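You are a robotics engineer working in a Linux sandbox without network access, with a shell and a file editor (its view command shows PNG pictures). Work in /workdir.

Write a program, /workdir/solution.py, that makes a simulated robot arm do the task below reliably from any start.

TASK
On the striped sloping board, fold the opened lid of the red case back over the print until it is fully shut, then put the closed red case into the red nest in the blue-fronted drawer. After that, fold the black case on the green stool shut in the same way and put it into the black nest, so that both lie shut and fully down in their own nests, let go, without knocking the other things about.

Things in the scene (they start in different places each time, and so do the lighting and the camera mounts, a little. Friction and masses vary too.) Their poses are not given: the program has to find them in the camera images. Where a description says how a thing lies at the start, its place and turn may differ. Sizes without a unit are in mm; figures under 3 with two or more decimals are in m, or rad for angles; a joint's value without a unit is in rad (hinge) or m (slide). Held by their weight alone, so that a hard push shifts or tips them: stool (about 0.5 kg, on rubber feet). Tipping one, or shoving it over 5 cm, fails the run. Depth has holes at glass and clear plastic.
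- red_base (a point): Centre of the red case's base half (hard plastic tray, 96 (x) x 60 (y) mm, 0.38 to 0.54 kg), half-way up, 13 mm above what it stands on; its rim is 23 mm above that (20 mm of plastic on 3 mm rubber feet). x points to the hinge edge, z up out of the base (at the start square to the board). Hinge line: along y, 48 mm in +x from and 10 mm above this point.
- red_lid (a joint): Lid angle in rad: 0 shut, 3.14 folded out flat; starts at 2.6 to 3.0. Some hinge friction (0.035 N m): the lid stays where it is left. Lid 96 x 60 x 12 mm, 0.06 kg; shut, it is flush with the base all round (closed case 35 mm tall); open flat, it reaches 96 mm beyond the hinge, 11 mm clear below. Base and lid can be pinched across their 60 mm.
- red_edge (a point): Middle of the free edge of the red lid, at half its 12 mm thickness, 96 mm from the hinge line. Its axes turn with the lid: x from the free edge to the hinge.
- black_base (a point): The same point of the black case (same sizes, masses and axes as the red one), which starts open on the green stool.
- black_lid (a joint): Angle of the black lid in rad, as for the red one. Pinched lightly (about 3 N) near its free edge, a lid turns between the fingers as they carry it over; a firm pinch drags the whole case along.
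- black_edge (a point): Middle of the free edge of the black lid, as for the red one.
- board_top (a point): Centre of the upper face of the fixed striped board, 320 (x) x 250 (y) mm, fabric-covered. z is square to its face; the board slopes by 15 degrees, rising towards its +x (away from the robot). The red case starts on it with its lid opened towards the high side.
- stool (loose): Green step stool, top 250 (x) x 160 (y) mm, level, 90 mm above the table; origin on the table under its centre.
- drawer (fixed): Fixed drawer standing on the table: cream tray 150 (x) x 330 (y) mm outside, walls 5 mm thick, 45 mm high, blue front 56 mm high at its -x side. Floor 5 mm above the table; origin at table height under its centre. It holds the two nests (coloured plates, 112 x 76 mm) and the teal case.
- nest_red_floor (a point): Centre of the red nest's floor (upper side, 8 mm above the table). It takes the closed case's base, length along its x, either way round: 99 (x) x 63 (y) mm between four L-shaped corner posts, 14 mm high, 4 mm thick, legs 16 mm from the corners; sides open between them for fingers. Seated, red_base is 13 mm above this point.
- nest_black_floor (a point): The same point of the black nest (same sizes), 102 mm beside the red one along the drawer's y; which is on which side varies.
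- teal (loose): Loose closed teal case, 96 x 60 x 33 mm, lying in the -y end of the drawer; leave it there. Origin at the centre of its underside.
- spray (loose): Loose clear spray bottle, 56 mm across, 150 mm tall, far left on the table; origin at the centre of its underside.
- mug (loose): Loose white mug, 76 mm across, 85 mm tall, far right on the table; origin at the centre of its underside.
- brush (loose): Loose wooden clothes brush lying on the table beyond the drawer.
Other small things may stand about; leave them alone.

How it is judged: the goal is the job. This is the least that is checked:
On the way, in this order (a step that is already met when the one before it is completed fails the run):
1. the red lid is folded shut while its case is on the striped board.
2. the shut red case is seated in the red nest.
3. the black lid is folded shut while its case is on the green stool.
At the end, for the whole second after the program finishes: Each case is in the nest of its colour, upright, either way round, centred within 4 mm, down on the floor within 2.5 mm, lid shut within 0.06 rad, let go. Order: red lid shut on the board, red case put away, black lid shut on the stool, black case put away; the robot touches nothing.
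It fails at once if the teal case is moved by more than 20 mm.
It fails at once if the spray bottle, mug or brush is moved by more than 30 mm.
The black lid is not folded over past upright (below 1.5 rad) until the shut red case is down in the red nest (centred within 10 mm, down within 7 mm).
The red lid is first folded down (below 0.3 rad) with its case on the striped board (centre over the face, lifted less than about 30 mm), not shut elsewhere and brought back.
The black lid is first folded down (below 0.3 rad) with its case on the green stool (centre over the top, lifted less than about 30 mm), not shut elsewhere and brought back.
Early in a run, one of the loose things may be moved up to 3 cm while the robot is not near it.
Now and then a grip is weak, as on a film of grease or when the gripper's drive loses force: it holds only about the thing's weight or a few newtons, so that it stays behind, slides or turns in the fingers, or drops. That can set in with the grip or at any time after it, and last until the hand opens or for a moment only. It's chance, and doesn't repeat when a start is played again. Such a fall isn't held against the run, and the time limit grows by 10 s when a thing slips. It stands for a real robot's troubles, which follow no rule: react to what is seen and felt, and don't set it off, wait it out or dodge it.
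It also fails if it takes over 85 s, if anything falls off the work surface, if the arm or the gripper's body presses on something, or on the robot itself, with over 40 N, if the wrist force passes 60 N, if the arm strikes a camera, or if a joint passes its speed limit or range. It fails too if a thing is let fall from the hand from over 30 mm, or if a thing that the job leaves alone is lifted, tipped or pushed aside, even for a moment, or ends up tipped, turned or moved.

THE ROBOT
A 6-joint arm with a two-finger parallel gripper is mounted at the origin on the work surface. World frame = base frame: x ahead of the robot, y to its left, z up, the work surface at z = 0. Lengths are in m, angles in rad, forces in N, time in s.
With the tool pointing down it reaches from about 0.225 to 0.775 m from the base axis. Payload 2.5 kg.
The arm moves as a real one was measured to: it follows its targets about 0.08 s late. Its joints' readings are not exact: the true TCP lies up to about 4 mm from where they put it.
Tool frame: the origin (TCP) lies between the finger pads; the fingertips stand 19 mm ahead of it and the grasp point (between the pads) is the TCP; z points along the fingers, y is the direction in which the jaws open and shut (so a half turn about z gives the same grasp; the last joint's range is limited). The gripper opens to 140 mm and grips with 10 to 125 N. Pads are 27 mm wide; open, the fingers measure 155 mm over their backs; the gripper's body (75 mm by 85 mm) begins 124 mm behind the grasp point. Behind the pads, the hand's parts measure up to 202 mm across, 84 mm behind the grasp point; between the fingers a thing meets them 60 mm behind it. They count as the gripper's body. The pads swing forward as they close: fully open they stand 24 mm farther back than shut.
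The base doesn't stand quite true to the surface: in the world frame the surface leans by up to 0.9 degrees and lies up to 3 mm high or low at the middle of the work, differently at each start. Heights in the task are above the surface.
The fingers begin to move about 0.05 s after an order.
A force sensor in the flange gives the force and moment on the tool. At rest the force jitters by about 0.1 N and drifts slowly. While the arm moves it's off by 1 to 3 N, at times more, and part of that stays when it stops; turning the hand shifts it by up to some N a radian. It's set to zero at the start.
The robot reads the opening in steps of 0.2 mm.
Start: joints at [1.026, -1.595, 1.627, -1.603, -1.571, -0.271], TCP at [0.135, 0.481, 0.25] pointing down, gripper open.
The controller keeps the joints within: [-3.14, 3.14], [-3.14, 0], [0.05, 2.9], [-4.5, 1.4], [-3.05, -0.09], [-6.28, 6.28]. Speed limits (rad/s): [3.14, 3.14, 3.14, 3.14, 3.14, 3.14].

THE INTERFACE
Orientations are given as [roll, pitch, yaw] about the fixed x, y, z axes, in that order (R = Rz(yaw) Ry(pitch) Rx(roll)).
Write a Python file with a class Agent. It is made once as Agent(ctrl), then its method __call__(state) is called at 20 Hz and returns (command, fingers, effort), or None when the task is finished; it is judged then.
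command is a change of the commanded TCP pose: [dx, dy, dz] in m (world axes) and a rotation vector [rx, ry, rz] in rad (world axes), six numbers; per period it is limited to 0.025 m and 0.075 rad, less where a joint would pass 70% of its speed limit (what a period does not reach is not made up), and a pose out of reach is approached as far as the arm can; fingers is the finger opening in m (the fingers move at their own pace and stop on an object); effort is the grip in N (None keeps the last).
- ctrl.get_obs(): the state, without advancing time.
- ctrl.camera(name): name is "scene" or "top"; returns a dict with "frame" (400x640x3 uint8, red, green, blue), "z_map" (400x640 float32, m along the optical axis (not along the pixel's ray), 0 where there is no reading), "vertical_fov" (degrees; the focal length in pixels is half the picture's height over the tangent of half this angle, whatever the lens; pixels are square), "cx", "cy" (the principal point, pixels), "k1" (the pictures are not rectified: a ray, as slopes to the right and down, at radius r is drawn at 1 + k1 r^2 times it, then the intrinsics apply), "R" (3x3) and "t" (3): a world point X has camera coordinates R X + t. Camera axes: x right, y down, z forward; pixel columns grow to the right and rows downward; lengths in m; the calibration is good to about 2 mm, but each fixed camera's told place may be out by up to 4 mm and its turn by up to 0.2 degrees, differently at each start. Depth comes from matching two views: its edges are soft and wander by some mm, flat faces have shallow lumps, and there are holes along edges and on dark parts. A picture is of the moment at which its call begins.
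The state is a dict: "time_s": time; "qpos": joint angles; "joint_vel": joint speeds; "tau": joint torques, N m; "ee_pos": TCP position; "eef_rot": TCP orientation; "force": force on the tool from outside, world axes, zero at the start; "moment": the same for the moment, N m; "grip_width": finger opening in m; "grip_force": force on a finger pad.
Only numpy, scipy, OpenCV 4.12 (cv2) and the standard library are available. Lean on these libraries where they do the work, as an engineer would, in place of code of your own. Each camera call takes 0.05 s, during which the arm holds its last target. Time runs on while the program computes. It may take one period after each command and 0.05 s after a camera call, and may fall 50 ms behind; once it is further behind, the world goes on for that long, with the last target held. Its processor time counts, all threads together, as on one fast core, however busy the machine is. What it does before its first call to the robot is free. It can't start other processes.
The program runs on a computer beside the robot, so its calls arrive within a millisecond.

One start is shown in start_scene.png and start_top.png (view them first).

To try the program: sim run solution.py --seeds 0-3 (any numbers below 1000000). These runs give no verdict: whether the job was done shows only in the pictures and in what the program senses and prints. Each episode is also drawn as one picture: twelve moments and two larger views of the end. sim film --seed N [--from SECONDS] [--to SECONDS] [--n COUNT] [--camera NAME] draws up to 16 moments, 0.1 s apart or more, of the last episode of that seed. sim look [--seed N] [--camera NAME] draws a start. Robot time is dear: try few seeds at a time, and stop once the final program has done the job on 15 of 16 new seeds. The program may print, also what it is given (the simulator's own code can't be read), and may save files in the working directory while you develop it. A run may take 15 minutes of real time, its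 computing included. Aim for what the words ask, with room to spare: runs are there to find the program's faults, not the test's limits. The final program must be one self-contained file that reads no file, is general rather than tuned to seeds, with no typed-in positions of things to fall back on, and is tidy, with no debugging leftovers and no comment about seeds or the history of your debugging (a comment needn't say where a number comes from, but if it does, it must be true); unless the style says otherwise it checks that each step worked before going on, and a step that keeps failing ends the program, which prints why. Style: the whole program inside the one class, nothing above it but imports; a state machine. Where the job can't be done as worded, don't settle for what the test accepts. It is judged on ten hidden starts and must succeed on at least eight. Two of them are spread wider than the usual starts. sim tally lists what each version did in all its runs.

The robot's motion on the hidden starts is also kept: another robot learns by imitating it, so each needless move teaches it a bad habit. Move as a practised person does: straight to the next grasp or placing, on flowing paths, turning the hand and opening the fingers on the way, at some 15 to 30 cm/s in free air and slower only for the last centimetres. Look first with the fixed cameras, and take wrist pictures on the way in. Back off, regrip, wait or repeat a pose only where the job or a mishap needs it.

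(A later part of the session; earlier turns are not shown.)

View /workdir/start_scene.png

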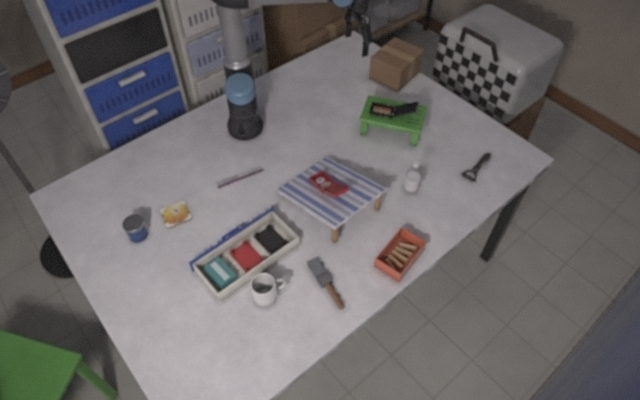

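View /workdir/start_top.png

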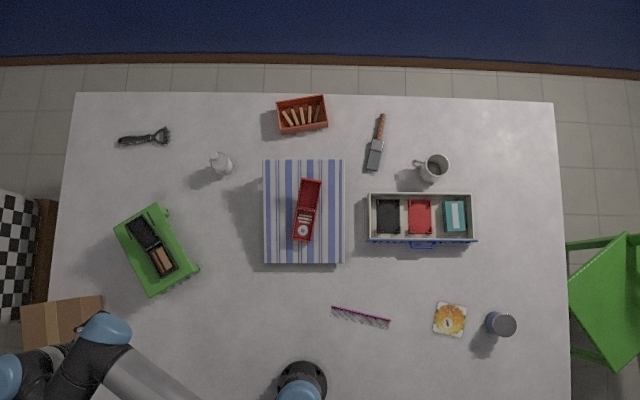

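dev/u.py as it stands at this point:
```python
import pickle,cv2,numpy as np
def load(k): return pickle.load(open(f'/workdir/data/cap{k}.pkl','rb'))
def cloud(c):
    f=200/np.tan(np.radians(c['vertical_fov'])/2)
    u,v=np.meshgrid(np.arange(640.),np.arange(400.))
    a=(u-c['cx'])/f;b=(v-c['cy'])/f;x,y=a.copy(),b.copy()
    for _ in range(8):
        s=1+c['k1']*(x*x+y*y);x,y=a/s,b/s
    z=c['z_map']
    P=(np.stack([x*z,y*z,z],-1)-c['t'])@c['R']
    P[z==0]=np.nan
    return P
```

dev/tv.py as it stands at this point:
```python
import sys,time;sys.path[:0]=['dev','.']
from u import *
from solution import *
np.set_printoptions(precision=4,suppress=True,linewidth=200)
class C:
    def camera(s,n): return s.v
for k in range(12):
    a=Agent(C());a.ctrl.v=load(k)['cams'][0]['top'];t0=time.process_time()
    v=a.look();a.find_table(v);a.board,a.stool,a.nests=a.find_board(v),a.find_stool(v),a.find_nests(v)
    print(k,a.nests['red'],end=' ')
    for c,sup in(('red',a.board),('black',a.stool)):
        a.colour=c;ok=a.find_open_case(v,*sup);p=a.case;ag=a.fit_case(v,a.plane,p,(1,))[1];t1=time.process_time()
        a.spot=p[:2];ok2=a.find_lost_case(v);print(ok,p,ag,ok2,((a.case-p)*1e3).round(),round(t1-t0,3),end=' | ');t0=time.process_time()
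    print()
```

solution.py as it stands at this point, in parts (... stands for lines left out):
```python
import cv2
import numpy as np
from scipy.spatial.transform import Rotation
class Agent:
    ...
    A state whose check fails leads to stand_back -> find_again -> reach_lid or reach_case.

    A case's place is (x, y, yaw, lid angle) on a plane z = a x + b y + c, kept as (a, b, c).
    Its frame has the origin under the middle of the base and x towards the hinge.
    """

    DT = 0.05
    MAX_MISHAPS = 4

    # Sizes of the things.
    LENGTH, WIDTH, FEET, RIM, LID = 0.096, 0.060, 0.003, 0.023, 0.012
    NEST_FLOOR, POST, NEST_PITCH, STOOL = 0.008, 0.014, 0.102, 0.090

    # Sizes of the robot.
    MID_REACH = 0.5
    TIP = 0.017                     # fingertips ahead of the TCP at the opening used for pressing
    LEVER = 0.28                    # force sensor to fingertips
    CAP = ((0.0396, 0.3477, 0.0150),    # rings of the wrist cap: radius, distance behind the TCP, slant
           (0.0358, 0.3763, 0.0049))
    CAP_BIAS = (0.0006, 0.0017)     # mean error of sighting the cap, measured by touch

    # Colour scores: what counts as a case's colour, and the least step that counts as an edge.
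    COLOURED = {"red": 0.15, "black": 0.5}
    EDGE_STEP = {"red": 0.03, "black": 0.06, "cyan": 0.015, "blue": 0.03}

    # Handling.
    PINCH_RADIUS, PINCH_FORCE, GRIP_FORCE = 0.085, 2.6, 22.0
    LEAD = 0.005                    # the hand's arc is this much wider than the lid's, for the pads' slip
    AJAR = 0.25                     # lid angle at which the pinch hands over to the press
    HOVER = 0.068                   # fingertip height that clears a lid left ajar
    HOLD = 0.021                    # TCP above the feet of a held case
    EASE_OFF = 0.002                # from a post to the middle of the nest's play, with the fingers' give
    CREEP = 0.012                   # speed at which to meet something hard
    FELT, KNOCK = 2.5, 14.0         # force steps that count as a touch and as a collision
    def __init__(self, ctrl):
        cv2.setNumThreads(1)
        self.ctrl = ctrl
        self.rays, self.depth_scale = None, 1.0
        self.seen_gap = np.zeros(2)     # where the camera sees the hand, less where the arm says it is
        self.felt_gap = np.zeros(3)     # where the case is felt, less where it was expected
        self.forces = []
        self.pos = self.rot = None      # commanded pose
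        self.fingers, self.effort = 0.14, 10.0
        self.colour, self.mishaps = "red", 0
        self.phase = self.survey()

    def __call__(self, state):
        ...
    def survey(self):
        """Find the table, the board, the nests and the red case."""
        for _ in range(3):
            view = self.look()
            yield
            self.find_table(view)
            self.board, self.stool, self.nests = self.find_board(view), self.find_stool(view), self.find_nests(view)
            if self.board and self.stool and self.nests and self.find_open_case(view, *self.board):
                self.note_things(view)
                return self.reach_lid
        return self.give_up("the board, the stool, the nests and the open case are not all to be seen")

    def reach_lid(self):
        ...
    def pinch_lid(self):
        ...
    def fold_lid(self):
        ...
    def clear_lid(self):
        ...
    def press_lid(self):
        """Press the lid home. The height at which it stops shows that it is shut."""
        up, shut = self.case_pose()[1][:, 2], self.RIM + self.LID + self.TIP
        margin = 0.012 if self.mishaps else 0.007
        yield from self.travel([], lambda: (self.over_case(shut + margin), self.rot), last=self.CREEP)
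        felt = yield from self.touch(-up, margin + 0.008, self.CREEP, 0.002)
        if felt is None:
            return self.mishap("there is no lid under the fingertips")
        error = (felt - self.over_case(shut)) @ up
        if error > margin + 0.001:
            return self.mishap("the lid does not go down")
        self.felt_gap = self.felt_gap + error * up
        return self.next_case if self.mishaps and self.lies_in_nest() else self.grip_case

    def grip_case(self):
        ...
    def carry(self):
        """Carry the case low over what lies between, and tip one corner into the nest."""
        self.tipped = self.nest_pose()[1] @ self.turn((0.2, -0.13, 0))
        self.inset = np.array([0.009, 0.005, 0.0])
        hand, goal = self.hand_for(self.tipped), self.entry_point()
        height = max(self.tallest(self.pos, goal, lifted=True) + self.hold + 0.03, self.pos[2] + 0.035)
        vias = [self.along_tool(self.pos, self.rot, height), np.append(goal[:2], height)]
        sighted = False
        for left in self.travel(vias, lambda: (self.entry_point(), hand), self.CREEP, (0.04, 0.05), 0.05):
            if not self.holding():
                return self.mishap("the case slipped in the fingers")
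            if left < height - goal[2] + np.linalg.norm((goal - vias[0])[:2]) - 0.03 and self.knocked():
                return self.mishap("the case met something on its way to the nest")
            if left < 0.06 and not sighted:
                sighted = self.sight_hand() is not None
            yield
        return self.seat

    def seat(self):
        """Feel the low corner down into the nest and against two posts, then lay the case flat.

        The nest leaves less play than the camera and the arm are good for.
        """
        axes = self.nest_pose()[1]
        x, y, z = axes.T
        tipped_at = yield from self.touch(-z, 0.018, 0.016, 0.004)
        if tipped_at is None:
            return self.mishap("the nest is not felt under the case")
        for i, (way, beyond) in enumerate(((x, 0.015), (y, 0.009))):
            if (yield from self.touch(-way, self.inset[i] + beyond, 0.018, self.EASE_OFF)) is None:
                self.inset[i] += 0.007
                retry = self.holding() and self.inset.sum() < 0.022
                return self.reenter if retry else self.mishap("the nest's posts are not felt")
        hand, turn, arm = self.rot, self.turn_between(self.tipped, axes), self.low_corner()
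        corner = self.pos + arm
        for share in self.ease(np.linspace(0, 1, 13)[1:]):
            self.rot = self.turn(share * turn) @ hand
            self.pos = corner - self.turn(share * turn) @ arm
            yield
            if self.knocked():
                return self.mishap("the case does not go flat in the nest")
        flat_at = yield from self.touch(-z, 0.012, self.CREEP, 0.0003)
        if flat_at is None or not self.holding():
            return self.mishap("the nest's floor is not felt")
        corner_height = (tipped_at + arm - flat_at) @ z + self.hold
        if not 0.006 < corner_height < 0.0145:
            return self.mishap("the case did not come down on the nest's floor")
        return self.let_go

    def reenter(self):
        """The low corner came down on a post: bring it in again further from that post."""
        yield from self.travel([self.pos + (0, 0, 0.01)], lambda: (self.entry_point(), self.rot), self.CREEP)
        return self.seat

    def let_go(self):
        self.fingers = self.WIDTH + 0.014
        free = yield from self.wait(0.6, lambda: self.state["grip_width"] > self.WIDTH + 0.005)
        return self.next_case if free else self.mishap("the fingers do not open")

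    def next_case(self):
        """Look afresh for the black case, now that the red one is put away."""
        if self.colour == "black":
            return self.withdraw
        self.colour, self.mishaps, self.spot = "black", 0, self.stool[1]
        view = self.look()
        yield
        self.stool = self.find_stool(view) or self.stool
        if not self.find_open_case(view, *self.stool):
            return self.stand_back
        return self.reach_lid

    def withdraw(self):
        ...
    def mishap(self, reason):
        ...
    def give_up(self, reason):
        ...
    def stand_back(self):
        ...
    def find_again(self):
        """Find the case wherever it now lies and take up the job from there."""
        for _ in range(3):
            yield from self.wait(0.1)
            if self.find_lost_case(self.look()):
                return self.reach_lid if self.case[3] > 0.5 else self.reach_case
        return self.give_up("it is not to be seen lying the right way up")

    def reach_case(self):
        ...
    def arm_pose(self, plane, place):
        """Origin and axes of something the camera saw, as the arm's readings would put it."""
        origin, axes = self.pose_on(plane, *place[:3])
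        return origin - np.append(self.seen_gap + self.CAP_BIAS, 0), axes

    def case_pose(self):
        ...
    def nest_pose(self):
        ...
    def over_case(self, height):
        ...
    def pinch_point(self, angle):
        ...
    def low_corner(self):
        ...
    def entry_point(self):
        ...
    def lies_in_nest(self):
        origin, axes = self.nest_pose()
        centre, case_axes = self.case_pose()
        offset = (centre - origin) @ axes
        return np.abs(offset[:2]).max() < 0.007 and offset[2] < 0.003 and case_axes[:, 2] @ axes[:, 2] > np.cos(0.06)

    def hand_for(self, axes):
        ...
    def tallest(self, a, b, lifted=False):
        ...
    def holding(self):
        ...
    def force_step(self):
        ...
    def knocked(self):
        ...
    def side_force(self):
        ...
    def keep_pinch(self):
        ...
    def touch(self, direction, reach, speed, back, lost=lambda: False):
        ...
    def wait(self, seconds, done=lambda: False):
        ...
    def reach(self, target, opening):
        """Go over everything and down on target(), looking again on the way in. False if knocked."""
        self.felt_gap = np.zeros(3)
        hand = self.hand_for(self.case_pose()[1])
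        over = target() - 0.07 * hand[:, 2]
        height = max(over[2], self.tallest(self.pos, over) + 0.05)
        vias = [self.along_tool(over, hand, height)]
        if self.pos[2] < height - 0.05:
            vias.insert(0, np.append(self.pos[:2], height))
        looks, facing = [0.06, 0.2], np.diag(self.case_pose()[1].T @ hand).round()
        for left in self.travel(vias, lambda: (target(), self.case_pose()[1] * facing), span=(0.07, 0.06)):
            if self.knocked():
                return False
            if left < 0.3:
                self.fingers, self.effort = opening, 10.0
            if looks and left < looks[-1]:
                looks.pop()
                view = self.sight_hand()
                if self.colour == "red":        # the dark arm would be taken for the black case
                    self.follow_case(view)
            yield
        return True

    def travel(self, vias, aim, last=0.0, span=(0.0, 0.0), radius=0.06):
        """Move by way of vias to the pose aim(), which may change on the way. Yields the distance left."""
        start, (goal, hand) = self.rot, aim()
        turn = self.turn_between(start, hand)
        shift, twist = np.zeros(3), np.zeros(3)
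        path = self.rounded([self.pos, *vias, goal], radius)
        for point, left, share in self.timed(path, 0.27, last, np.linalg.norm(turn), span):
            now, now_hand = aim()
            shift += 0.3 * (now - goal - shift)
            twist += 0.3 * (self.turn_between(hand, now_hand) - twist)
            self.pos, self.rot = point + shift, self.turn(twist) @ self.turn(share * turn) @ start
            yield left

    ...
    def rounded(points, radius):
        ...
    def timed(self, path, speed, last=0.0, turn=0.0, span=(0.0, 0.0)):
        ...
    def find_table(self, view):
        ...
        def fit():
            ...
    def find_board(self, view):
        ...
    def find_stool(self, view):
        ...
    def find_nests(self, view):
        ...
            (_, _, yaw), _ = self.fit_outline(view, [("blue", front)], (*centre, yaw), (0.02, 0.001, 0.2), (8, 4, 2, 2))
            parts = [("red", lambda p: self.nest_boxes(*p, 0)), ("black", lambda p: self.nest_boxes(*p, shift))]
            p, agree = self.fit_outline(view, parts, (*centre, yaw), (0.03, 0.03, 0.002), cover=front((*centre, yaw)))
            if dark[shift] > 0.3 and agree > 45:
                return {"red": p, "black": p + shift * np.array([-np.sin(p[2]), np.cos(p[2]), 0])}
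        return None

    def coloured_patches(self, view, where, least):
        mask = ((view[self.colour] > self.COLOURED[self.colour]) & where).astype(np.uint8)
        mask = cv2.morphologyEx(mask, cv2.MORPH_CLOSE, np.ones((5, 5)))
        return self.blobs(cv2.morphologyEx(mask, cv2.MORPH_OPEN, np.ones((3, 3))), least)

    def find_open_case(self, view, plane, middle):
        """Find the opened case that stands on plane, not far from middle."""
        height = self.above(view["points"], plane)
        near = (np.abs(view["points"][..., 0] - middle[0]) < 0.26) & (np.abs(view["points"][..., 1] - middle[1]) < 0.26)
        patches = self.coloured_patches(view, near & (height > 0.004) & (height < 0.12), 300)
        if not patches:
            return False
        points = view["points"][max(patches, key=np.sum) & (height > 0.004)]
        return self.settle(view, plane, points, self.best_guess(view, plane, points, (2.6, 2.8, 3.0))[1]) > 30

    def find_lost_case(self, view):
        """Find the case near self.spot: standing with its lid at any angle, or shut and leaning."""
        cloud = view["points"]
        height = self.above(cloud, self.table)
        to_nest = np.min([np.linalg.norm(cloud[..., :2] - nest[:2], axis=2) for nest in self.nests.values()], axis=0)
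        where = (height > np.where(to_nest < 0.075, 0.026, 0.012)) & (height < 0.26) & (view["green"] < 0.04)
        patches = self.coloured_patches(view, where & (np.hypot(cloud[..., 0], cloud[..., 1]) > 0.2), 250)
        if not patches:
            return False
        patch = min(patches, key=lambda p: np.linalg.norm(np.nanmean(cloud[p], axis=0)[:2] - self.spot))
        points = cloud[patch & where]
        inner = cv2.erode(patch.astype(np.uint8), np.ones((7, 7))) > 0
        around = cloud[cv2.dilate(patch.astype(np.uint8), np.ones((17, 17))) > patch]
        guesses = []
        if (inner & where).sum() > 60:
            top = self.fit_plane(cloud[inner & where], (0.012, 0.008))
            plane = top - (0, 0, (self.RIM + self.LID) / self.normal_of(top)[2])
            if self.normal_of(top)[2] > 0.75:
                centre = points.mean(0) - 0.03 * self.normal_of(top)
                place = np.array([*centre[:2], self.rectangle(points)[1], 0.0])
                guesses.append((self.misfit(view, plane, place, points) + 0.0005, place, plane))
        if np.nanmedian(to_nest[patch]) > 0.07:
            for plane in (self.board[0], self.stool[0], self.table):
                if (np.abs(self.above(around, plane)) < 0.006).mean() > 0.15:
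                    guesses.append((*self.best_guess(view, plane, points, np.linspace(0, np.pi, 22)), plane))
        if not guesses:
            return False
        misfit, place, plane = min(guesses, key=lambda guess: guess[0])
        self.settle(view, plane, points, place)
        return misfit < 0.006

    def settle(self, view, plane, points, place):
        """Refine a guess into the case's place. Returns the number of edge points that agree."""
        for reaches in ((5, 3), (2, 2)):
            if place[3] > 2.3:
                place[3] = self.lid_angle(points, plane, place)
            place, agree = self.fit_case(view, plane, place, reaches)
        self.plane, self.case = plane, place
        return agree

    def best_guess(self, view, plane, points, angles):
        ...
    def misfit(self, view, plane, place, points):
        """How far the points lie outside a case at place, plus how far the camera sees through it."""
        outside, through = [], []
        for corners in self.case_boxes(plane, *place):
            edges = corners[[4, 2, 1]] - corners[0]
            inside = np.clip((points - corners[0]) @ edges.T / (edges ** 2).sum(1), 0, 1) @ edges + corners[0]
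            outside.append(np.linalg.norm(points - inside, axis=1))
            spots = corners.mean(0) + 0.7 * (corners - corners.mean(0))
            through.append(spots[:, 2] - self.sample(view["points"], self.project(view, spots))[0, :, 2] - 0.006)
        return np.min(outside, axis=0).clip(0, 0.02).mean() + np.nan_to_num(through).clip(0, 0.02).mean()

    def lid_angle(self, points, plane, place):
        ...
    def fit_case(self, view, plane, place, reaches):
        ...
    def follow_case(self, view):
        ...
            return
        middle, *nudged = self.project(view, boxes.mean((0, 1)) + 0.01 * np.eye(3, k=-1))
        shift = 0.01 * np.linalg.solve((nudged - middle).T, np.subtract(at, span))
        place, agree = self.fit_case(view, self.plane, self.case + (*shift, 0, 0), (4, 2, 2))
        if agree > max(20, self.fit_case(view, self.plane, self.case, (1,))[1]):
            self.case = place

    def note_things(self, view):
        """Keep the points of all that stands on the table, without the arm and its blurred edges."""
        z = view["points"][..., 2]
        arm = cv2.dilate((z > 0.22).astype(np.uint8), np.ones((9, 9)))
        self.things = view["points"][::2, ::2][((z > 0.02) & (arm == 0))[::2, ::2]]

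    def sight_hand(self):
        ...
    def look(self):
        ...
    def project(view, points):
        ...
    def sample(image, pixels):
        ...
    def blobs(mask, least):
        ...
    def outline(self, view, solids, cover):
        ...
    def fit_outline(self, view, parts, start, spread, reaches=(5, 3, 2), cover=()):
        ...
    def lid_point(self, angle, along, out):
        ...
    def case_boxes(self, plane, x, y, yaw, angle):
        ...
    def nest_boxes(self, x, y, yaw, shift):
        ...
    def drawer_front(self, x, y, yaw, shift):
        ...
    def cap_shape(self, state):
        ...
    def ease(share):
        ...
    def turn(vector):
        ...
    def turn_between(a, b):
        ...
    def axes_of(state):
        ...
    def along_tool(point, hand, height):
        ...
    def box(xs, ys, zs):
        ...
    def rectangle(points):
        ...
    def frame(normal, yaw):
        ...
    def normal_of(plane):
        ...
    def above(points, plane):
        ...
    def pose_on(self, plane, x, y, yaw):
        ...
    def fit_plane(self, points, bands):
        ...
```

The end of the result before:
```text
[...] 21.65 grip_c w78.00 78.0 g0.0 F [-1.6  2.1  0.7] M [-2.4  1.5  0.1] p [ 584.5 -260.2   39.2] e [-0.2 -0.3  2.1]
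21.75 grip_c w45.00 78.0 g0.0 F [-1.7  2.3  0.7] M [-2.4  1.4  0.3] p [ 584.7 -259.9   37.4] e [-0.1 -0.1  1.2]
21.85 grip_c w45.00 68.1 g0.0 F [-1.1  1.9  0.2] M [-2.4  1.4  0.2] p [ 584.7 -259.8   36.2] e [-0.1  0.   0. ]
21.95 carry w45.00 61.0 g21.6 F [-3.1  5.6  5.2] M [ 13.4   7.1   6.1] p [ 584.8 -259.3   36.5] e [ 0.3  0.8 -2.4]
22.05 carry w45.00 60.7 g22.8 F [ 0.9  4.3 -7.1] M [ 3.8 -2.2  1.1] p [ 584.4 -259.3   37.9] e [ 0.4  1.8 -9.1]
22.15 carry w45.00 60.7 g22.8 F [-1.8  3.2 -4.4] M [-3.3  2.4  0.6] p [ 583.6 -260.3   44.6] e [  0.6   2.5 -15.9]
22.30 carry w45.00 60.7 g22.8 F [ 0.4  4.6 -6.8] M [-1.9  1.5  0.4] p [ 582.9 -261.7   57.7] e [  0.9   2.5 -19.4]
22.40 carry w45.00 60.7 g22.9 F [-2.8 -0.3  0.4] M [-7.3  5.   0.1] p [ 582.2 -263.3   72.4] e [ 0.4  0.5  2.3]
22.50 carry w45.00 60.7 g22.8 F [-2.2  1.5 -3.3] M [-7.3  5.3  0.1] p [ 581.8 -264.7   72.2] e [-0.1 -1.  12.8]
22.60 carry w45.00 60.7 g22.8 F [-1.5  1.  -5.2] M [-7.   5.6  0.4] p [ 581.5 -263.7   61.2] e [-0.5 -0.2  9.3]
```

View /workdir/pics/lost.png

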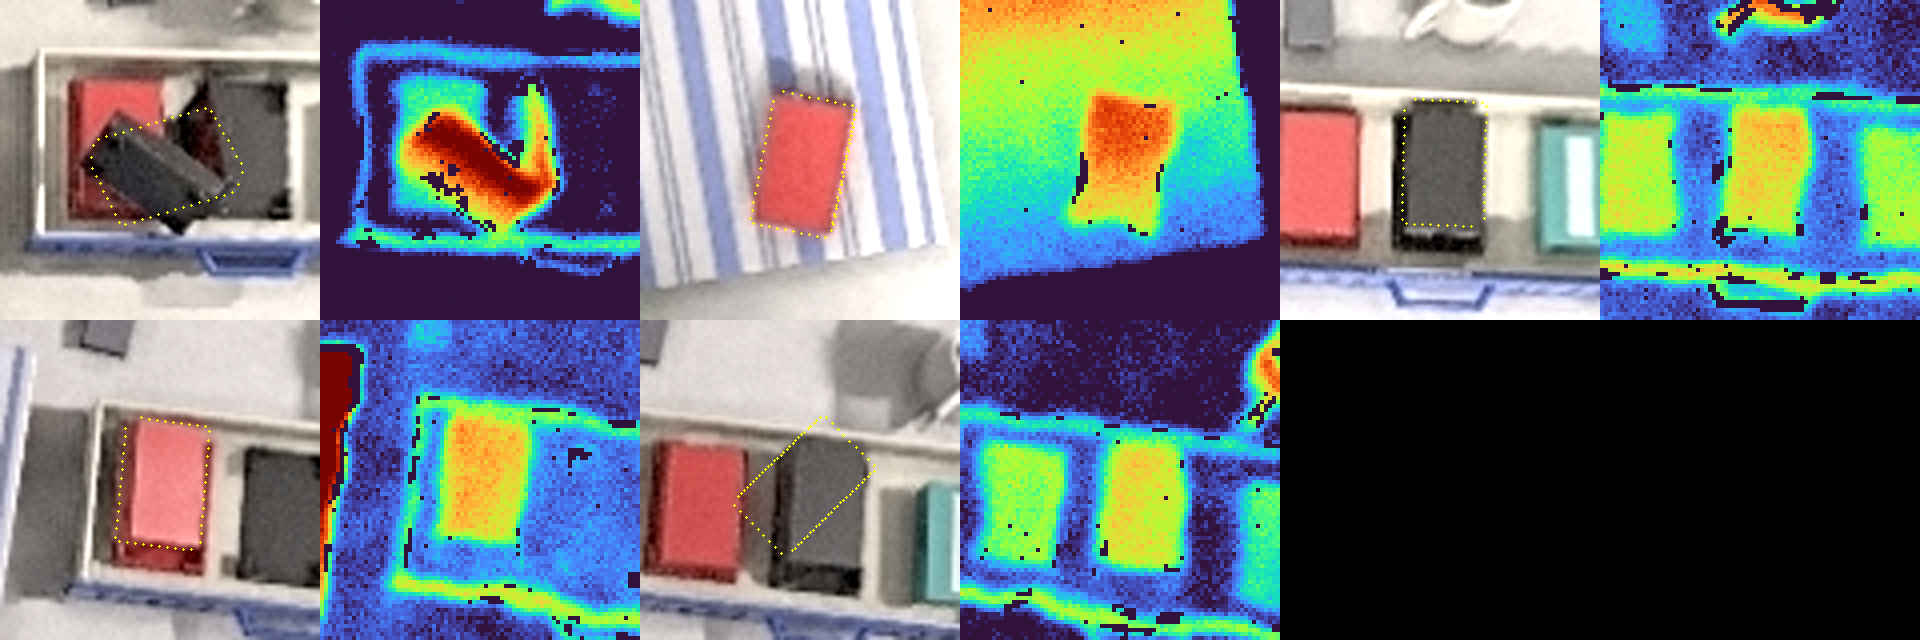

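```bash
cd /workdir; cat > dev/v9.py <<'E'
import sys,time;sys.path[:0]=['dev','.']
from u import *
from solution import *
np.set_printoptions(precision=2,suppress=True,linewidth=200)
class C:
    def camera(s,n): return s.v
for k in range(12):
    a=Agent(C());a.ctrl.v=load(k)['cams'][0]['top'];v=a.look();a.find_table(v);a.board,a.stool,a.nests=a.find_board(v),a.find_stool(v),a.find_nests(v);o=[]
    g=np.random.default_rng(0).uniform(.15,.85,(200,3))
    def S(b,c): return np.percentile(a.sample(v[c],a.project(v,b[0]+g@(b[[4,2,1]]-b[0]))),(10,90))
    for c,sup in(('red',a.board),('black',a.stool)):
        a.colour=c;a.find_open_case(v,*sup);b=a.case_boxes(a.plane,*a.case)[1];n=a.nest_boxes(*a.nests[c],0)[0];o+=[c,S(b,c),S(n,c)]
    o+=['lid green',S(b,'green'),'cyan',S(b,'cyan')]
    h=a.above(v['points'],a.table);m=(v['green']>.03)&(abs(h-.09)<.006);o+=['stool g',np.percentile(v['green'][m],(3,50)),'blk',np.percentile(v['black'][m],(50,97))]
    print(k,*o)
E
python3 dev/v9.py
```

```text
0 red [0.46 0.53] [0.65 0.69] black [0.68 0.73] [0.51 0.55] lid green [-0.01 -0.01] cyan [-0.02 -0.02] stool g [0.17 0.28] blk [0.09 0.44]
1 red [0.44 0.54] [0.62 0.66] black [0.72 0.79] [0.61 0.66] lid green [-0.02 -0.01] cyan [-0.02 -0.02] stool g [0.16 0.26] blk [0.22 0.52]
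2 red [0.51 0.57] [0.63 0.67] black [0.69 0.76] [0.6  0.64] lid green [-0.01 -0.01] cyan [-0.02 -0.02] stool g [0.15 0.27] blk [0.19 0.48]
3 red [0.48 0.52] [0.43 0.55] black [0.78 0.83] [0.59 0.74] lid green [-0.01 -0.01] cyan [-0.02 -0.01] stool g [0.14 0.21] blk [0.36 0.6 ]
4 red [0.47 0.54] [0.63 0.67] black [0.67 0.72] [0.55 0.61] lid green [-0.02 -0.01] cyan [-0.02 -0.02] stool g [0.18 0.27] blk [0.18 0.5 ]
5 red [0.46 0.54] [0.59 0.62] black [0.75 0.83] [0.58 0.63] lid green [-0.02 -0.01] cyan [-0.02 -0.01] stool g [0.16 0.27] blk [0.2  0.51]
6 red [0.56 0.6 ] [0.59 0.64] black [0.74 0.81] [0.65 0.7 ] lid green [-0.01  0.  ] cyan [-0.02 -0.01] stool g [0.13 0.25] blk [0.25 0.58]
7 red [0.47 0.54] [0.61 0.65] black [0.71 0.78] [0.59 0.65] lid green [-0.02 -0.01] cyan [-0.02 -0.01] stool g [0.12 0.25] blk [0.21 0.58]
8 red [0.32 0.4 ] [0.41 0.55] black [0.76 0.85] [0.51 0.55] lid green [-0.01 -0.  ] cyan [-0.03 -0.02] stool g [0.14 0.24] blk [0.23 0.53]
9 red [0.5  0.54] [0.61 0.65] black [0.66 0.71] [0.59 0.63] lid green [-0.01 -0.01] cyan [-0.03 -0.02] stool g [0.16 0.26] blk [0.17 0.46]
10 red [0.57 0.61] [0.64 0.67] black [0.8  0.88] [0.61 0.65] lid green [-0.01 -0.  ] cyan [-0.01 -0.  ] stool g [0.13 0.26] blk [0.18 0.54]
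11 red [0.42 0.51] [0.6  0.64] black [0.7  0.76] [0.52 0.57] lid green [-0.01  0.  ] cyan [-0.04 -0.03] stool g [0.13 0.24] blk [0.22 0.53]
```

```bash
cd /workdir; python3 - <<'E'
s=open('solution.py').read()
def R(a,b):
    global s
    assert a in s,a
    s=s.replace(a,b)
R('"black": 0.5}','"black": 0.38}')
i=s.index("    def coloured_patches");j=s.index("    def find_open_case")
s=s[:i]+'''    def coloured_patches(self, view, where, least):
        """Patches of the case's colour, with the print filled in and thin strays cut off."""
        mask = where & (view[self.colour] > self.COLOURED[self.colour])
        if self.colour == "black":
            mask &= np.maximum.reduce([view[hue] for hue in ("red", "green", "blue", "cyan")]) < 0.06
        mask = cv2.morphologyEx(mask.astype(np.uint8), cv2.MORPH_CLOSE, np.ones((5, 5)))
        cv2.drawContours(mask, cv2.findContours(mask, cv2.RETR_EXTERNAL, cv2.CHAIN_APPROX_SIMPLE)[0], -1, 1, cv2.FILLED)
        return self.blobs(cv2.morphologyEx(mask, cv2.MORPH_OPEN, np.ones((7, 7))), least)

'''+s[j:]
R(''' & (height < 0.26) & (view["green"] < 0.04)''',''' & (height < 0.26)''')
R('''            top = self.fit_plane(cloud[inner & where], (0.012, 0.008))
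''','''            top = self.fit_plane(cloud[inner & where], (0.012, 0.008))
            if np.linalg.norm(top[:2] - self.table[:2]) < 0.08:     # no more tilt than the depth's lumps make
                top = self.table + (0, 0, np.median(height[inner & where]))
''')
R('''        return np.abs(offset[:2]).max() < 0.007 and offset[2] < 0.003 and case_axes[:, 2] @ axes[:, 2] > np.cos(0.06)''','''        return np.abs(offset[:2]).max() < 0.008 and offset[2] < 0.0035''')
R('''        centre, case_axes = self.case_pose()
        offset = (centre - origin) @ axes
''','''        offset = (self.over_case(0) - origin) @ axes
''')
R("np.append(self.seen_gap + self.CAP_BIAS, 0)","np.append(self.seen_gap + self.CAP_BIAS, -self.level_gap)")
R('''        self.felt_gap = np.zeros(3)     # where''','''        self.level_gap = 0.0            # how much higher things are felt than seen
        self.felt_gap = np.zeros(3)     # where''')
R('''        self.felt_gap = self.felt_gap + error * up
''','''        if self.plane is self.board[0]:
            self.level_gap += error / up[2]
        else:
            self.felt_gap = self.felt_gap + error * up
''')
R('''        return self.next_case if free else self.mishap("the fingers do not open")
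''','''        if not free:
            return self.mishap("the fingers do not open")
        taken_square = any(self.plane is plane for plane in (self.board[0], self.stool[0], self.table))
        self.spot = self.pos[:2]
        return self.next_case if taken_square or self.state["time_s"] > self.LATE else self.stand_back
''')
R('''    def let_go(self):
''','''    def let_go(self):
        """Open the fingers. A case that was picked up leaning may have been held askew, so look at it again."""
''')
R("    MAX_MISHAPS = 4\n","    MAX_MISHAPS = 4\n    LATE = 60.0                     # after this time there is none to spare for a second look\n")
R('''            if self.find_lost_case(self.look()):
                return self.reach_lid if self.case[3] > 0.5 else self.reach_case
''','''            view = self.look()
            if not self.find_lost_case(view):
                continue
            if not self.room_for_hand(view):
                return self.give_up("it lies where the hand does not fit")
            return self.reach_lid if self.case[3] > 0.5 else self.reach_case
''')
R('''    def note_things(self''','''    def room_for_hand(self, view):
        """Whether the space beside the case is clear where the hand widens above its pads."""
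        origin, axes = self.pose_on(self.plane, *self.case[:3])
        x, y, z = ((view["points"].reshape(-1, 3) - origin) @ axes).T
        beside = (np.abs(x) < 0.025) & (np.abs(y) > 0.04) & (np.abs(y) < np.minimum(0.025 + 0.55 * z, 0.085))
        return (beside & (z > 0.06) & (z < 0.2)).sum() < 15

    def note_things(self''')
R("            if self.knocked():\n                return False","            if self.knocked():\n                return False")
R("    def travel(self, vias, aim, last=0.0, span=(0.0, 0.0), radius=0.06):","    def travel(self, vias, aim, last=0.0, span=(0.0, 0.0), radius=0.06):")
R('''            if left < height - goal[2] + np.linalg.norm((goal - vias[0])[:2]) - 0.03 and self.knocked():''','''            if self.state["time_s"] > lift_off and self.knocked():''')
R("        sighted = False\n","        sighted, lift_off = False, self.state[\"time_s\"] + 0.6\n")
R('''                sighted = self.sight_hand() is not None
''','''                self.sight_hand()
                sighted = True
''')
R("margin = 0.012 if self.mishaps else 0.007","margin = 0.012 if self.mishaps else 0.008 if self.colour == \"red\" else 0.006")
open('solution.py','w').write(s)
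E
python3 dev/v5.py 88785 79034 16382 18697 23402 79515; python3 dev/tv.py
```

View /workdir/pics/lost.png

```text
9 skip
9 skip
9 skip
9 skip
0.0276 skip
0.0013 79034 11.8 True [ 0.42   0.138  6.053 -0.007] [0.248 0.042] h 0.054 [ 0.607 -0.165 -0.068]
0.0009 79034 44.6 True [ 0.614 -0.267  3.078  0.   ] [0.083 0.006] h 0.0144 [ 0.601 -0.267 -0.068]
0.0011 16382 15.3 True [ 0.591 -0.256  3.048 -0.001] [0.074 0.121] h 0.0166 [ 0.58  -0.264 -0.096]
0.0013 16382 43.2 True [ 0.587 -0.356  3.026  0.002] [0.038 0.096] h 0.0184 [ 0.57  -0.366 -0.096]
0.0014 skip
0.001 skip
0.0014 skip
9 skip
0.0051 18697 34.4 True [ 0.619 -0.229 -0.048 -0.   ] [0.096 0.115] h 0.0186 [ 0.608 -0.236 -0.136]
0.001 23402 33.0 True [ 0.567 -0.22   3.053  0.   ] [0.01  0.011] h 0.0092 [ 0.55  -0.218 -0.083]
0.0001 79515 23.1 True [0.383 0.434 0.189 2.909] [-0.009 -0.004] h 0.09 [ 0.517 -0.181  0.029]
0.0016 79515 30.6 True [0.497 0.463 3.4   3.183] [-0.009 -0.004] h 0.09 [ 0.517 -0.181  0.029]
0.0005 79515 37.7 True [0.383 0.437 0.376 3.092] [-0.009 -0.004] h 0.09 [ 0.517 -0.181  0.029]
0.0004 79515 44.9 True [0.468 0.484 3.616 3.147] [-0.009 -0.004] h 0.09 [ 0.517 -0.181  0.029]
0 [ 0.5945 -0.231  -0.0278] True [0.4367 0.0556 6.2307 2.9109] 81 True [-0. -0. -0. -0.] 0.104 | True [0.465  0.3163 2.5413 2.6546] 80 True [-0. -0.  0. -1.] 0.019 | 
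1 [ 0.5198 -0.2834  0.0295] True [0.5512 0.1506 6.0097 2.65  ] 75 True [ 0.  0. -3.  0.] 0.068 | True [0.3826 0.4347 0.2322 2.6761] 63 True [-0. -0.  1. -1.] 0.017 | 
2 [ 0.4685 -0.1705 -0.0629] True [0.4353 0.1426 6.1627 2.8972] 73 True [ 0.  0. -2.  0.] 0.062 | True [0.4071 0.4336 0.0498 2.932 ] 59 True [ 0. -0.  0.  1.] 0.02 | 
3 [ 0.6075 -0.1649 -0.0682] True [0.4372 0.1663 0.092  2.7673] 78 True [ 0. -0.  3.  0.] 0.068 | True [0.3945 0.4254 5.9706 2.7889] 71 True [-0.  0. -2.  1.] 0.019 | 
4 [ 0.5797 -0.2644 -0.096 ] True [0.4945 0.0112 5.9788 2.7048] 76 True [ 0. -0.  1.  0.] 0.066 | True [0.465  0.2515 1.266  2.7914] 63 True [ 0. -0.  3.  3.] 0.019 | 
5 [ 0.4248 -0.2172  0.0428] True [0.5707 0.0249 0.0299 2.789 ] 71 True [ 0. -0.  1. -0.] 0.067 | True [0.5093 0.3303 4.8275 2.9088] 70 True [-0.  0.  1. -0.] 0.018 | 
6 [ 0.5937 -0.3368 -0.1356] True [0.5323 0.0248 6.022  2.7696] 74 True [-0.  0.  3.  2.] 0.061 | True [0.3943 0.4151 6.0113 2.7458] 59 True [-0. -0.  0. -1.] 0.019 | 
7 [ 0.5411 -0.3194 -0.083 ] True [0.5418 0.0411 6.2029 2.6786] 77 True [-0. -0.  0.  1.] 0.067 | True [0.4807 0.3401 3.6632 2.8771] 63 True [ 0. -0.  1.  0.] 0.02 | 
8 [ 0.4547 -0.1871 -0.0206] True [0.4746 0.1576 6.1805 2.9276] 80 True [ 0. -0.  0.  0.] 0.067 | True [0.4509 0.4678 3.7788 2.566 ] 57 True [ 0. -0.  0.  8.] 0.019 | 
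9 [ 0.5067 -0.3703  0.0143] True [ 0.4268 -0.0055  6.0071  2.881 ] 76 True [ 0. -0. -0.  0.] 0.063 | True [0.5887 0.2649 1.9658 2.7572] 73 True [-0.  0. -0. -0.] 0.02 | 
10 [ 0.5531 -0.231   0.0694] True [0.4693 0.1547 0.2535 2.8933] 76 True [-0. -0.  1. -0.] 0.064 | True [0.434  0.4409 5.1933 2.7133] 70 True [-0.  0. -0.  3.] 0.018 | 
11 [ 0.5157 -0.2421  0.1179] True [0.531  0.0998 0.0283 2.7462] 76 True [-0.  0. -0.  0.] 0.071 | True [0.4165 0.4845 4.2676 2.8221] 70 True [-0. -0. -3.  3.] 0.019 |
```

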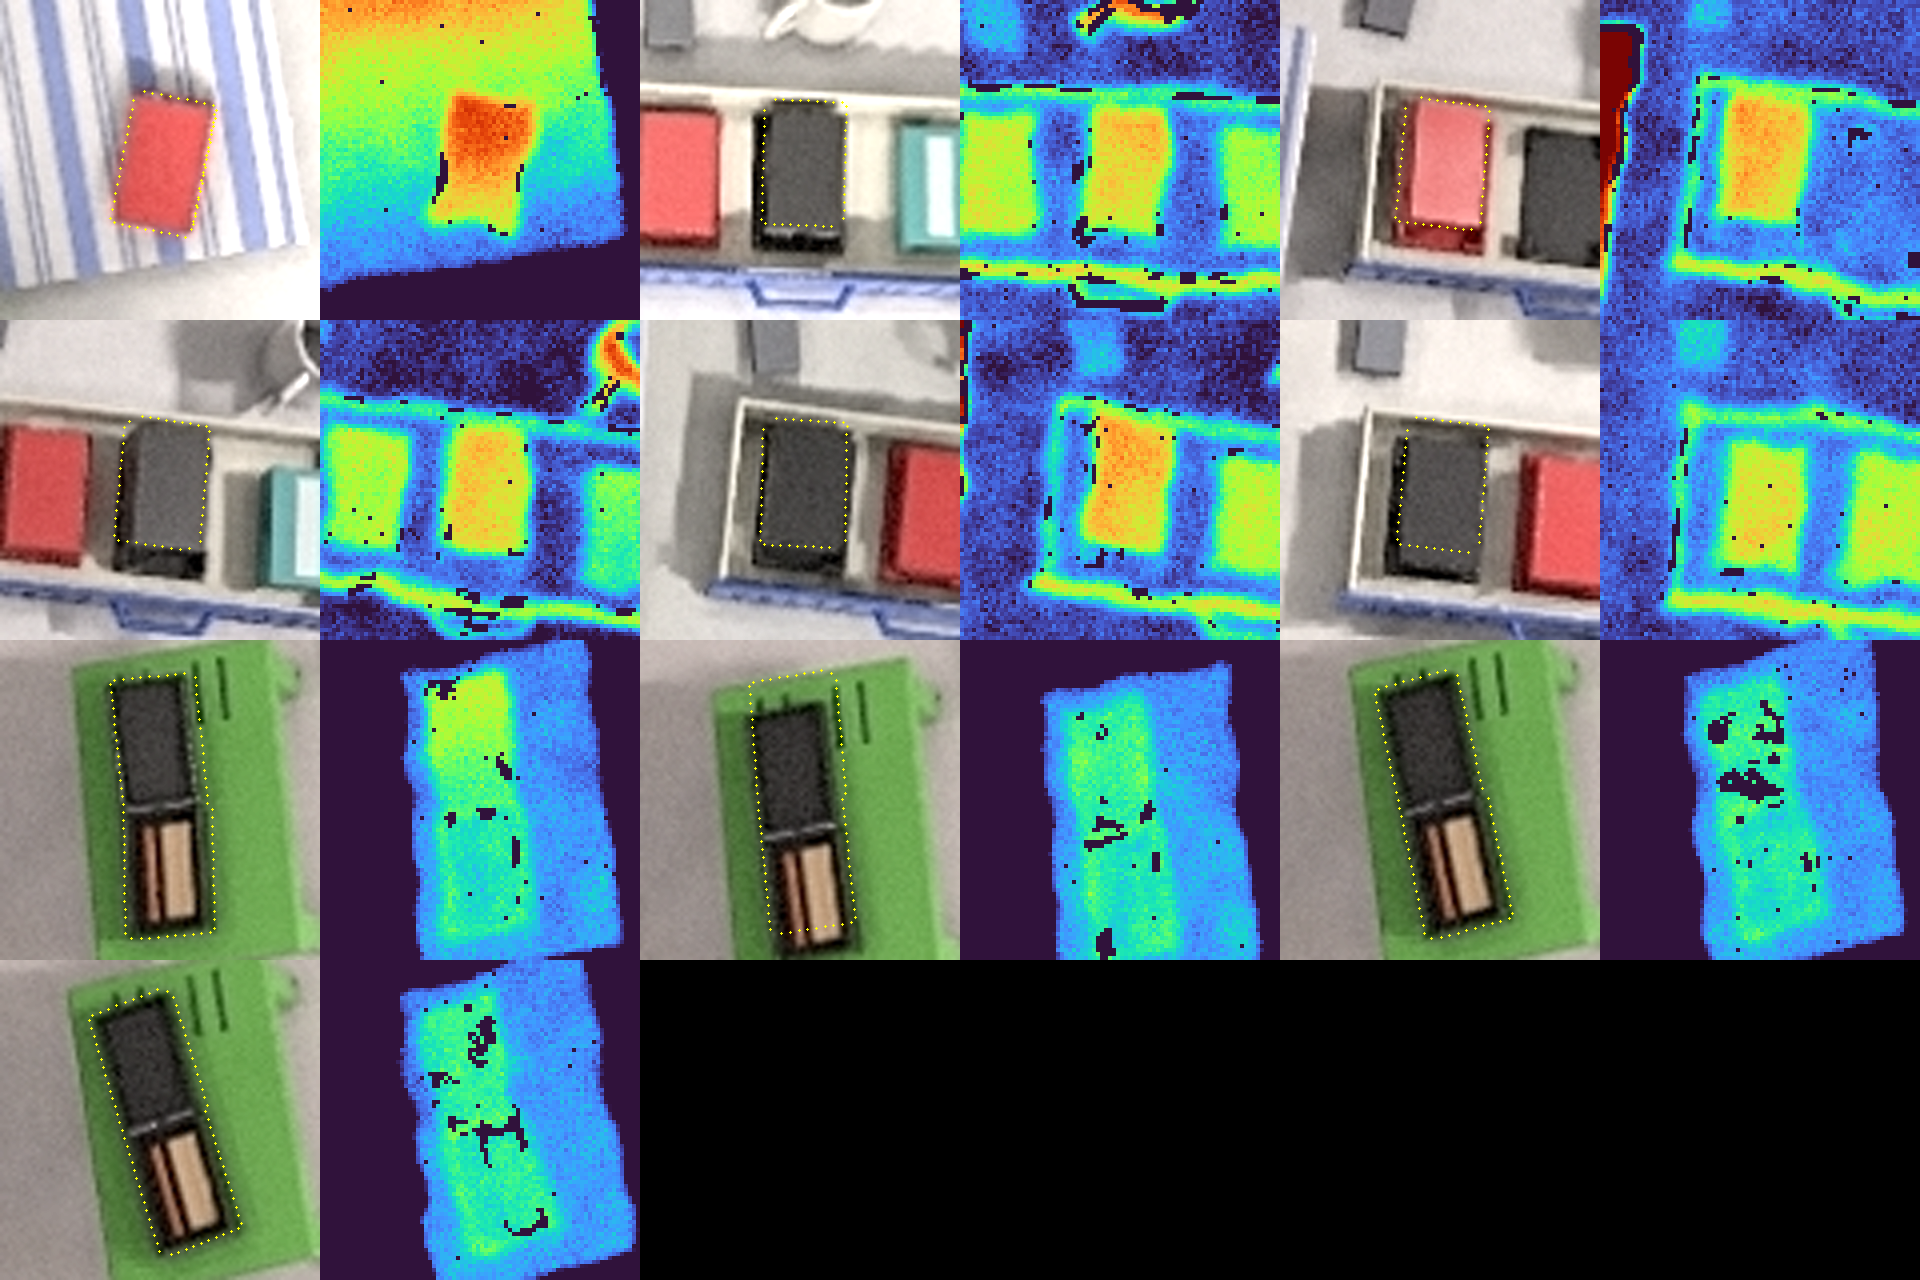

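```bash
cd /workdir; python3 - <<'E'
s=open('solution.py').read()
def R(a,b):
    global s
    assert a in s,a
    s=s.replace(a,b)
R('''            mask &= np.maximum.reduce([view[hue] for hue in ("red", "green", "blue", "cyan")]) < 0.06
''','''            neutral = np.maximum.reduce([view[hue] for hue in ("red", "green", "blue", "cyan")]) < 0.06
            mask &= neutral | (view["black"] > 0.55)
''')
i=s.index("        inner = cv2.erode(patch");j=s.index("        if np.nanmedian(to_nest")
s=s[:i]+'''        around = cloud[cv2.dilate(patch.astype(np.uint8), np.ones((17, 17))) > patch]
        guesses = [(self.misfit(view, plane, place, points) + 0.0005, place, plane)
                   for plane, place in self.leaning_guesses(cloud, patch & where)]
'''+s[j:]
R('''    def settle(self''','''    def leaning_guesses(self, cloud, patch):
        """Plane and place of a shut case whose top is the flat face in patch, if there is such a face."""
        inner = cv2.erode(patch.astype(np.uint8), np.ones((7, 7))) > 0
        if inner.sum() < 60:
            return []
        top = self.fit_plane(cloud[inner], (0.012, 0.008, 0.005))
        flat = (patch & (np.abs(self.above(cloud, top)) < 0.007)).astype(np.uint8)
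        flat = cv2.morphologyEx(cv2.morphologyEx(flat, cv2.MORPH_CLOSE, np.ones((3, 3))), cv2.MORPH_OPEN, np.ones((7, 7)))
        faces = self.blobs(flat, 250)
        if not faces or self.normal_of(top)[2] < 0.75:
            return []
        points = cloud[max(faces, key=np.sum) & patch]
        if np.linalg.norm(top[:2] - self.table[:2]) < 0.07:     # no more tilt than the depth's lumps make
            top = self.table + (0, 0, np.median(self.above(points, self.table)))
        up, height = self.normal_of(top), self.RIM + self.LID
        centre = points.mean(0) - height * up
        return [(top - (0, 0, height / up[2]), np.array([*centre[:2], self.rectangle(points)[1], 0.0]))]

    def settle(self''')
R("return misfit < 0.006","return misfit < 0.009")
R('''        """How far the points lie outside a case at place, plus how far the camera sees through it."""''','''        """Sum of the points' distance from a case at place, the depth seen through it, and print on its lid."""''')
R('''        return np.min(outside, axis=0).clip(0, 0.02).mean() + np.nan_to_num(through).clip(0, 0.02).mean()''','''        spots = corners[0] + self.box(np.linspace(0.2, 0.8, 7), np.linspace(0.3, 0.7, 4), (0.5,)) @ edges
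        printed = (self.sample(view[self.colour], self.project(view, spots)) < self.COLOURED[self.colour]).mean()
        return np.min(outside, axis=0).clip(0, 0.02).mean() + np.nan_to_num(through).clip(0, 0.02).mean() + 0.005 * printed''')
R('''        outside, through = [], []
        for corners in self.case_boxes(plane, *place):
''','''        outside, through, (base, lid) = [], [], self.case_boxes(plane, *place)
        for corners in (base, lid):
''')
R("        spots = corners[0] + self.box(np.linspace(0.2, 0.8, 7), np.linspace(0.3, 0.7, 4), (0.5,)) @ edges","        spots = lid[0] + self.box(np.linspace(0.2, 0.8, 7), np.linspace(0.3, 0.7, 4), (0.5,)) @ (lid[[4, 2, 1]] - lid[0])")
open('solution.py','w').write(s)
E
python3 dev/v5.py 88785 79034 16382 18697 23402 79515; python3 dev/tv.py | cut -c28-
```

View /workdir/pics/lost.png

```text
9 skip
9 skip
9 skip
9 skip
9 skip
0.0013 79034 11.8 True [ 0.42   0.138  6.053 -0.007] [0.248 0.042] h 0.054 [ 0.607 -0.165 -0.068]
0.001 79034 44.6 True [ 0.614 -0.266  3.074  0.001] [0.084 0.02 ] h 0.0145 [ 0.601 -0.267 -0.068]
0.0011 16382 15.3 True [ 0.592 -0.258  3.113 -0.002] [0.077 0.134] h 0.0164 [ 0.58  -0.264 -0.096]
0.0013 16382 43.2 True [ 0.587 -0.355  3.04   0.002] [0.046 0.129] h 0.0187 [ 0.57  -0.366 -0.096]
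0.0015 skip
0.0013 skip
0.0013 skip
9 skip
0.0028 18697 34.4 True [ 0.623 -0.227  3.009  0.002] [0.108 0.136] h 0.0196 [ 0.608 -0.236 -0.136]
0.0009 23402 33.0 True [ 0.565 -0.223  3.063  0.   ] [-0.073 -0.041] h 0.0085 [ 0.55  -0.218 -0.083]
0.0012 79515 23.1 True [0.383 0.433 0.19  2.913] [-0.009 -0.004] h 0.09 [ 0.517 -0.181  0.029]
0.0012 79515 30.6 True [0.382 0.432 0.284 3.093] [-0.009 -0.004] h 0.09 [ 0.517 -0.181  0.029]
0.0017 79515 37.7 True [0.384 0.437 0.375 3.091] [-0.009 -0.004] h 0.09 [ 0.517 -0.181  0.029]
0.0021 79515 44.9 True [0.385 0.443 0.445 3.1  ] [-0.009 -0.004] h 0.09 [ 0.517 -0.181  0.029]
 True [0.4367 0.0556 6.2307 2.9109] 81 True [-0. -0. -0. -0.] 0.124 | True [0.4649 0.3162 2.5417 2.6544] 81 True [-0.  0. -0. -0.] 0.019 | 
 True [0.5512 0.1506 6.0097 2.65  ] 75 True [ 0.  0. -3.  0.] 0.07 | True [0.3826 0.4347 0.2339 2.6768] 64 True [ 0. -0. -1. -3.] 0.021 | 
 True [0.4353 0.1426 6.1627 2.8972] 73 True [ 0.  0. -2.  0.] 0.079 | True [0.4071 0.4337 0.0494 2.9329] 59 True [ 0.  0. -1.  0.] 0.021 | 
 True [0.4372 0.1663 0.092  2.7673] 78 True [ 0. -0.  3.  0.] 0.062 | True [0.3944 0.4253 5.9697 2.7896] 72 True [ 0.  0. -0.  1.] 0.022 | 
 True [0.4945 0.0112 5.9788 2.7048] 76 True [ 0. -0.  1.  0.] 0.069 | True [0.4651 0.2516 1.2666 2.7912] 62 True [ 0. -0.  0.  1.] 0.02 | 
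 True [0.5707 0.0249 0.0299 2.789 ] 71 True [ 0. -0.  1. -0.] 0.066 | True [0.5092 0.3304 4.8293 2.9101] 69 True [ 0. -0. -1. -0.] 0.017 | 
 True [0.5323 0.0248 6.022  2.7696] 74 True [-0.  0.  3.  2.] 0.062 | True [0.3941 0.4154 6.0155 2.7483] 62 True [-0. -0.  1. -1.] 0.018 | 
 True [0.5418 0.0411 6.2029 2.6786] 77 True [-0. -0.  0.  1.] 0.061 | True [0.4808 0.3401 3.664  2.8784] 67 True [ 0. -0. -9.  1.] 0.022 | 
 True [0.4746 0.1576 6.1805 2.9276] 80 True [ 0. -0.  0.  0.] 0.063 | True [0.4509 0.468  3.7791 2.5723] 57 True [ 0.  0. -5. 12.] 0.017 | 
 True [ 0.4268 -0.0055  6.0071  2.881 ] 76 True [ 0. -0. -0.  0.] 0.061 | True [0.5887 0.2649 1.9658 2.7564] 73 True [0. 0. 0. 1.] 0.019 | 
] True [0.4693 0.1547 0.2535 2.8933] 76 True [-0. -0.  1. -0.] 0.074 | True [0.434  0.4409 5.1936 2.7127] 70 True [-0.  0. -1.  8.] 0.018 | 
] True [0.531  0.0998 0.0283 2.7462] 76 True [-0.  0. -0.  0.] 0.077 | True [0.4166 0.4843 4.2649 2.8274] 71 True [-0.  0.  0. -0.] 0.023 |
```

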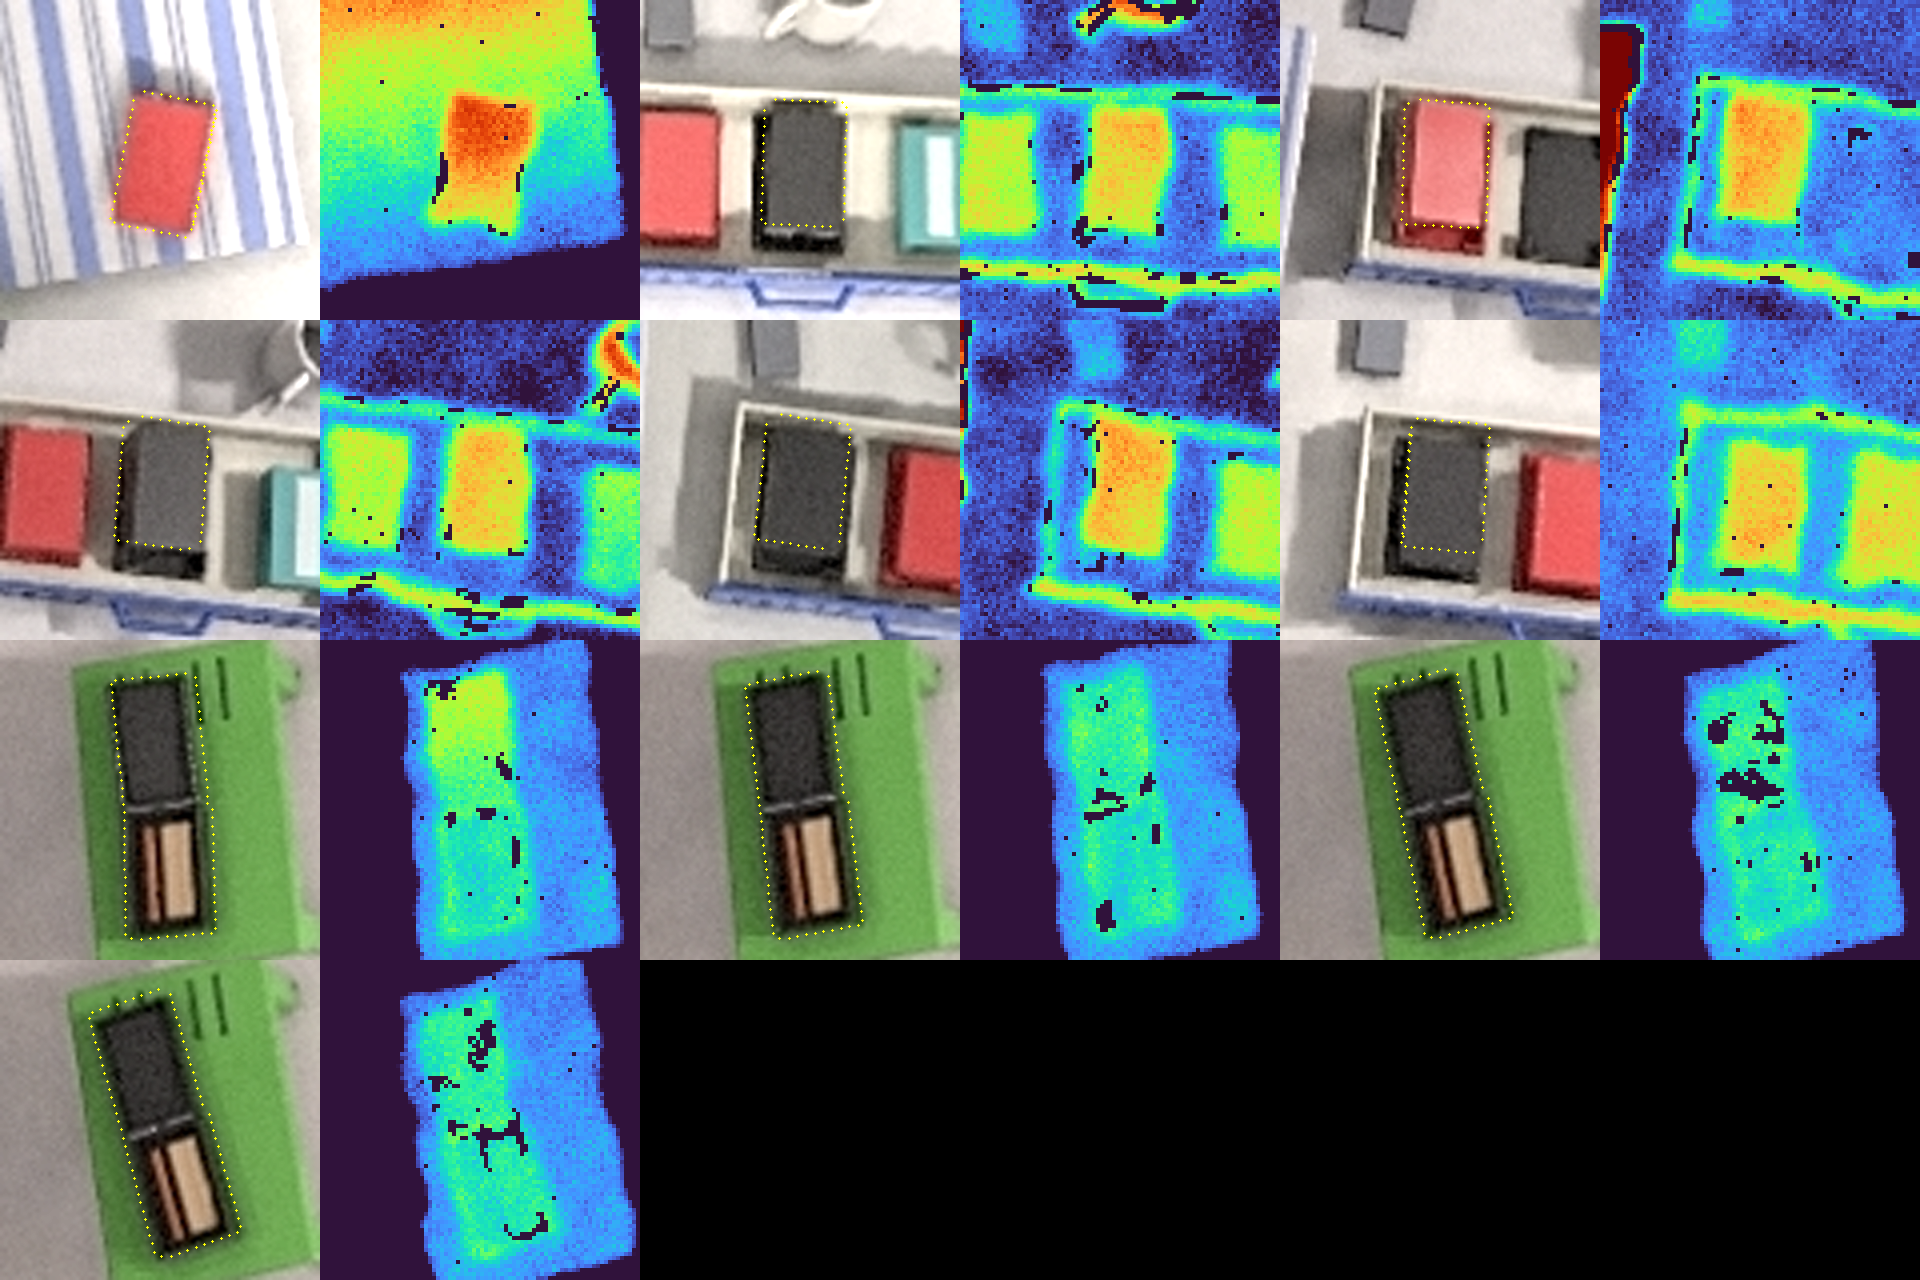

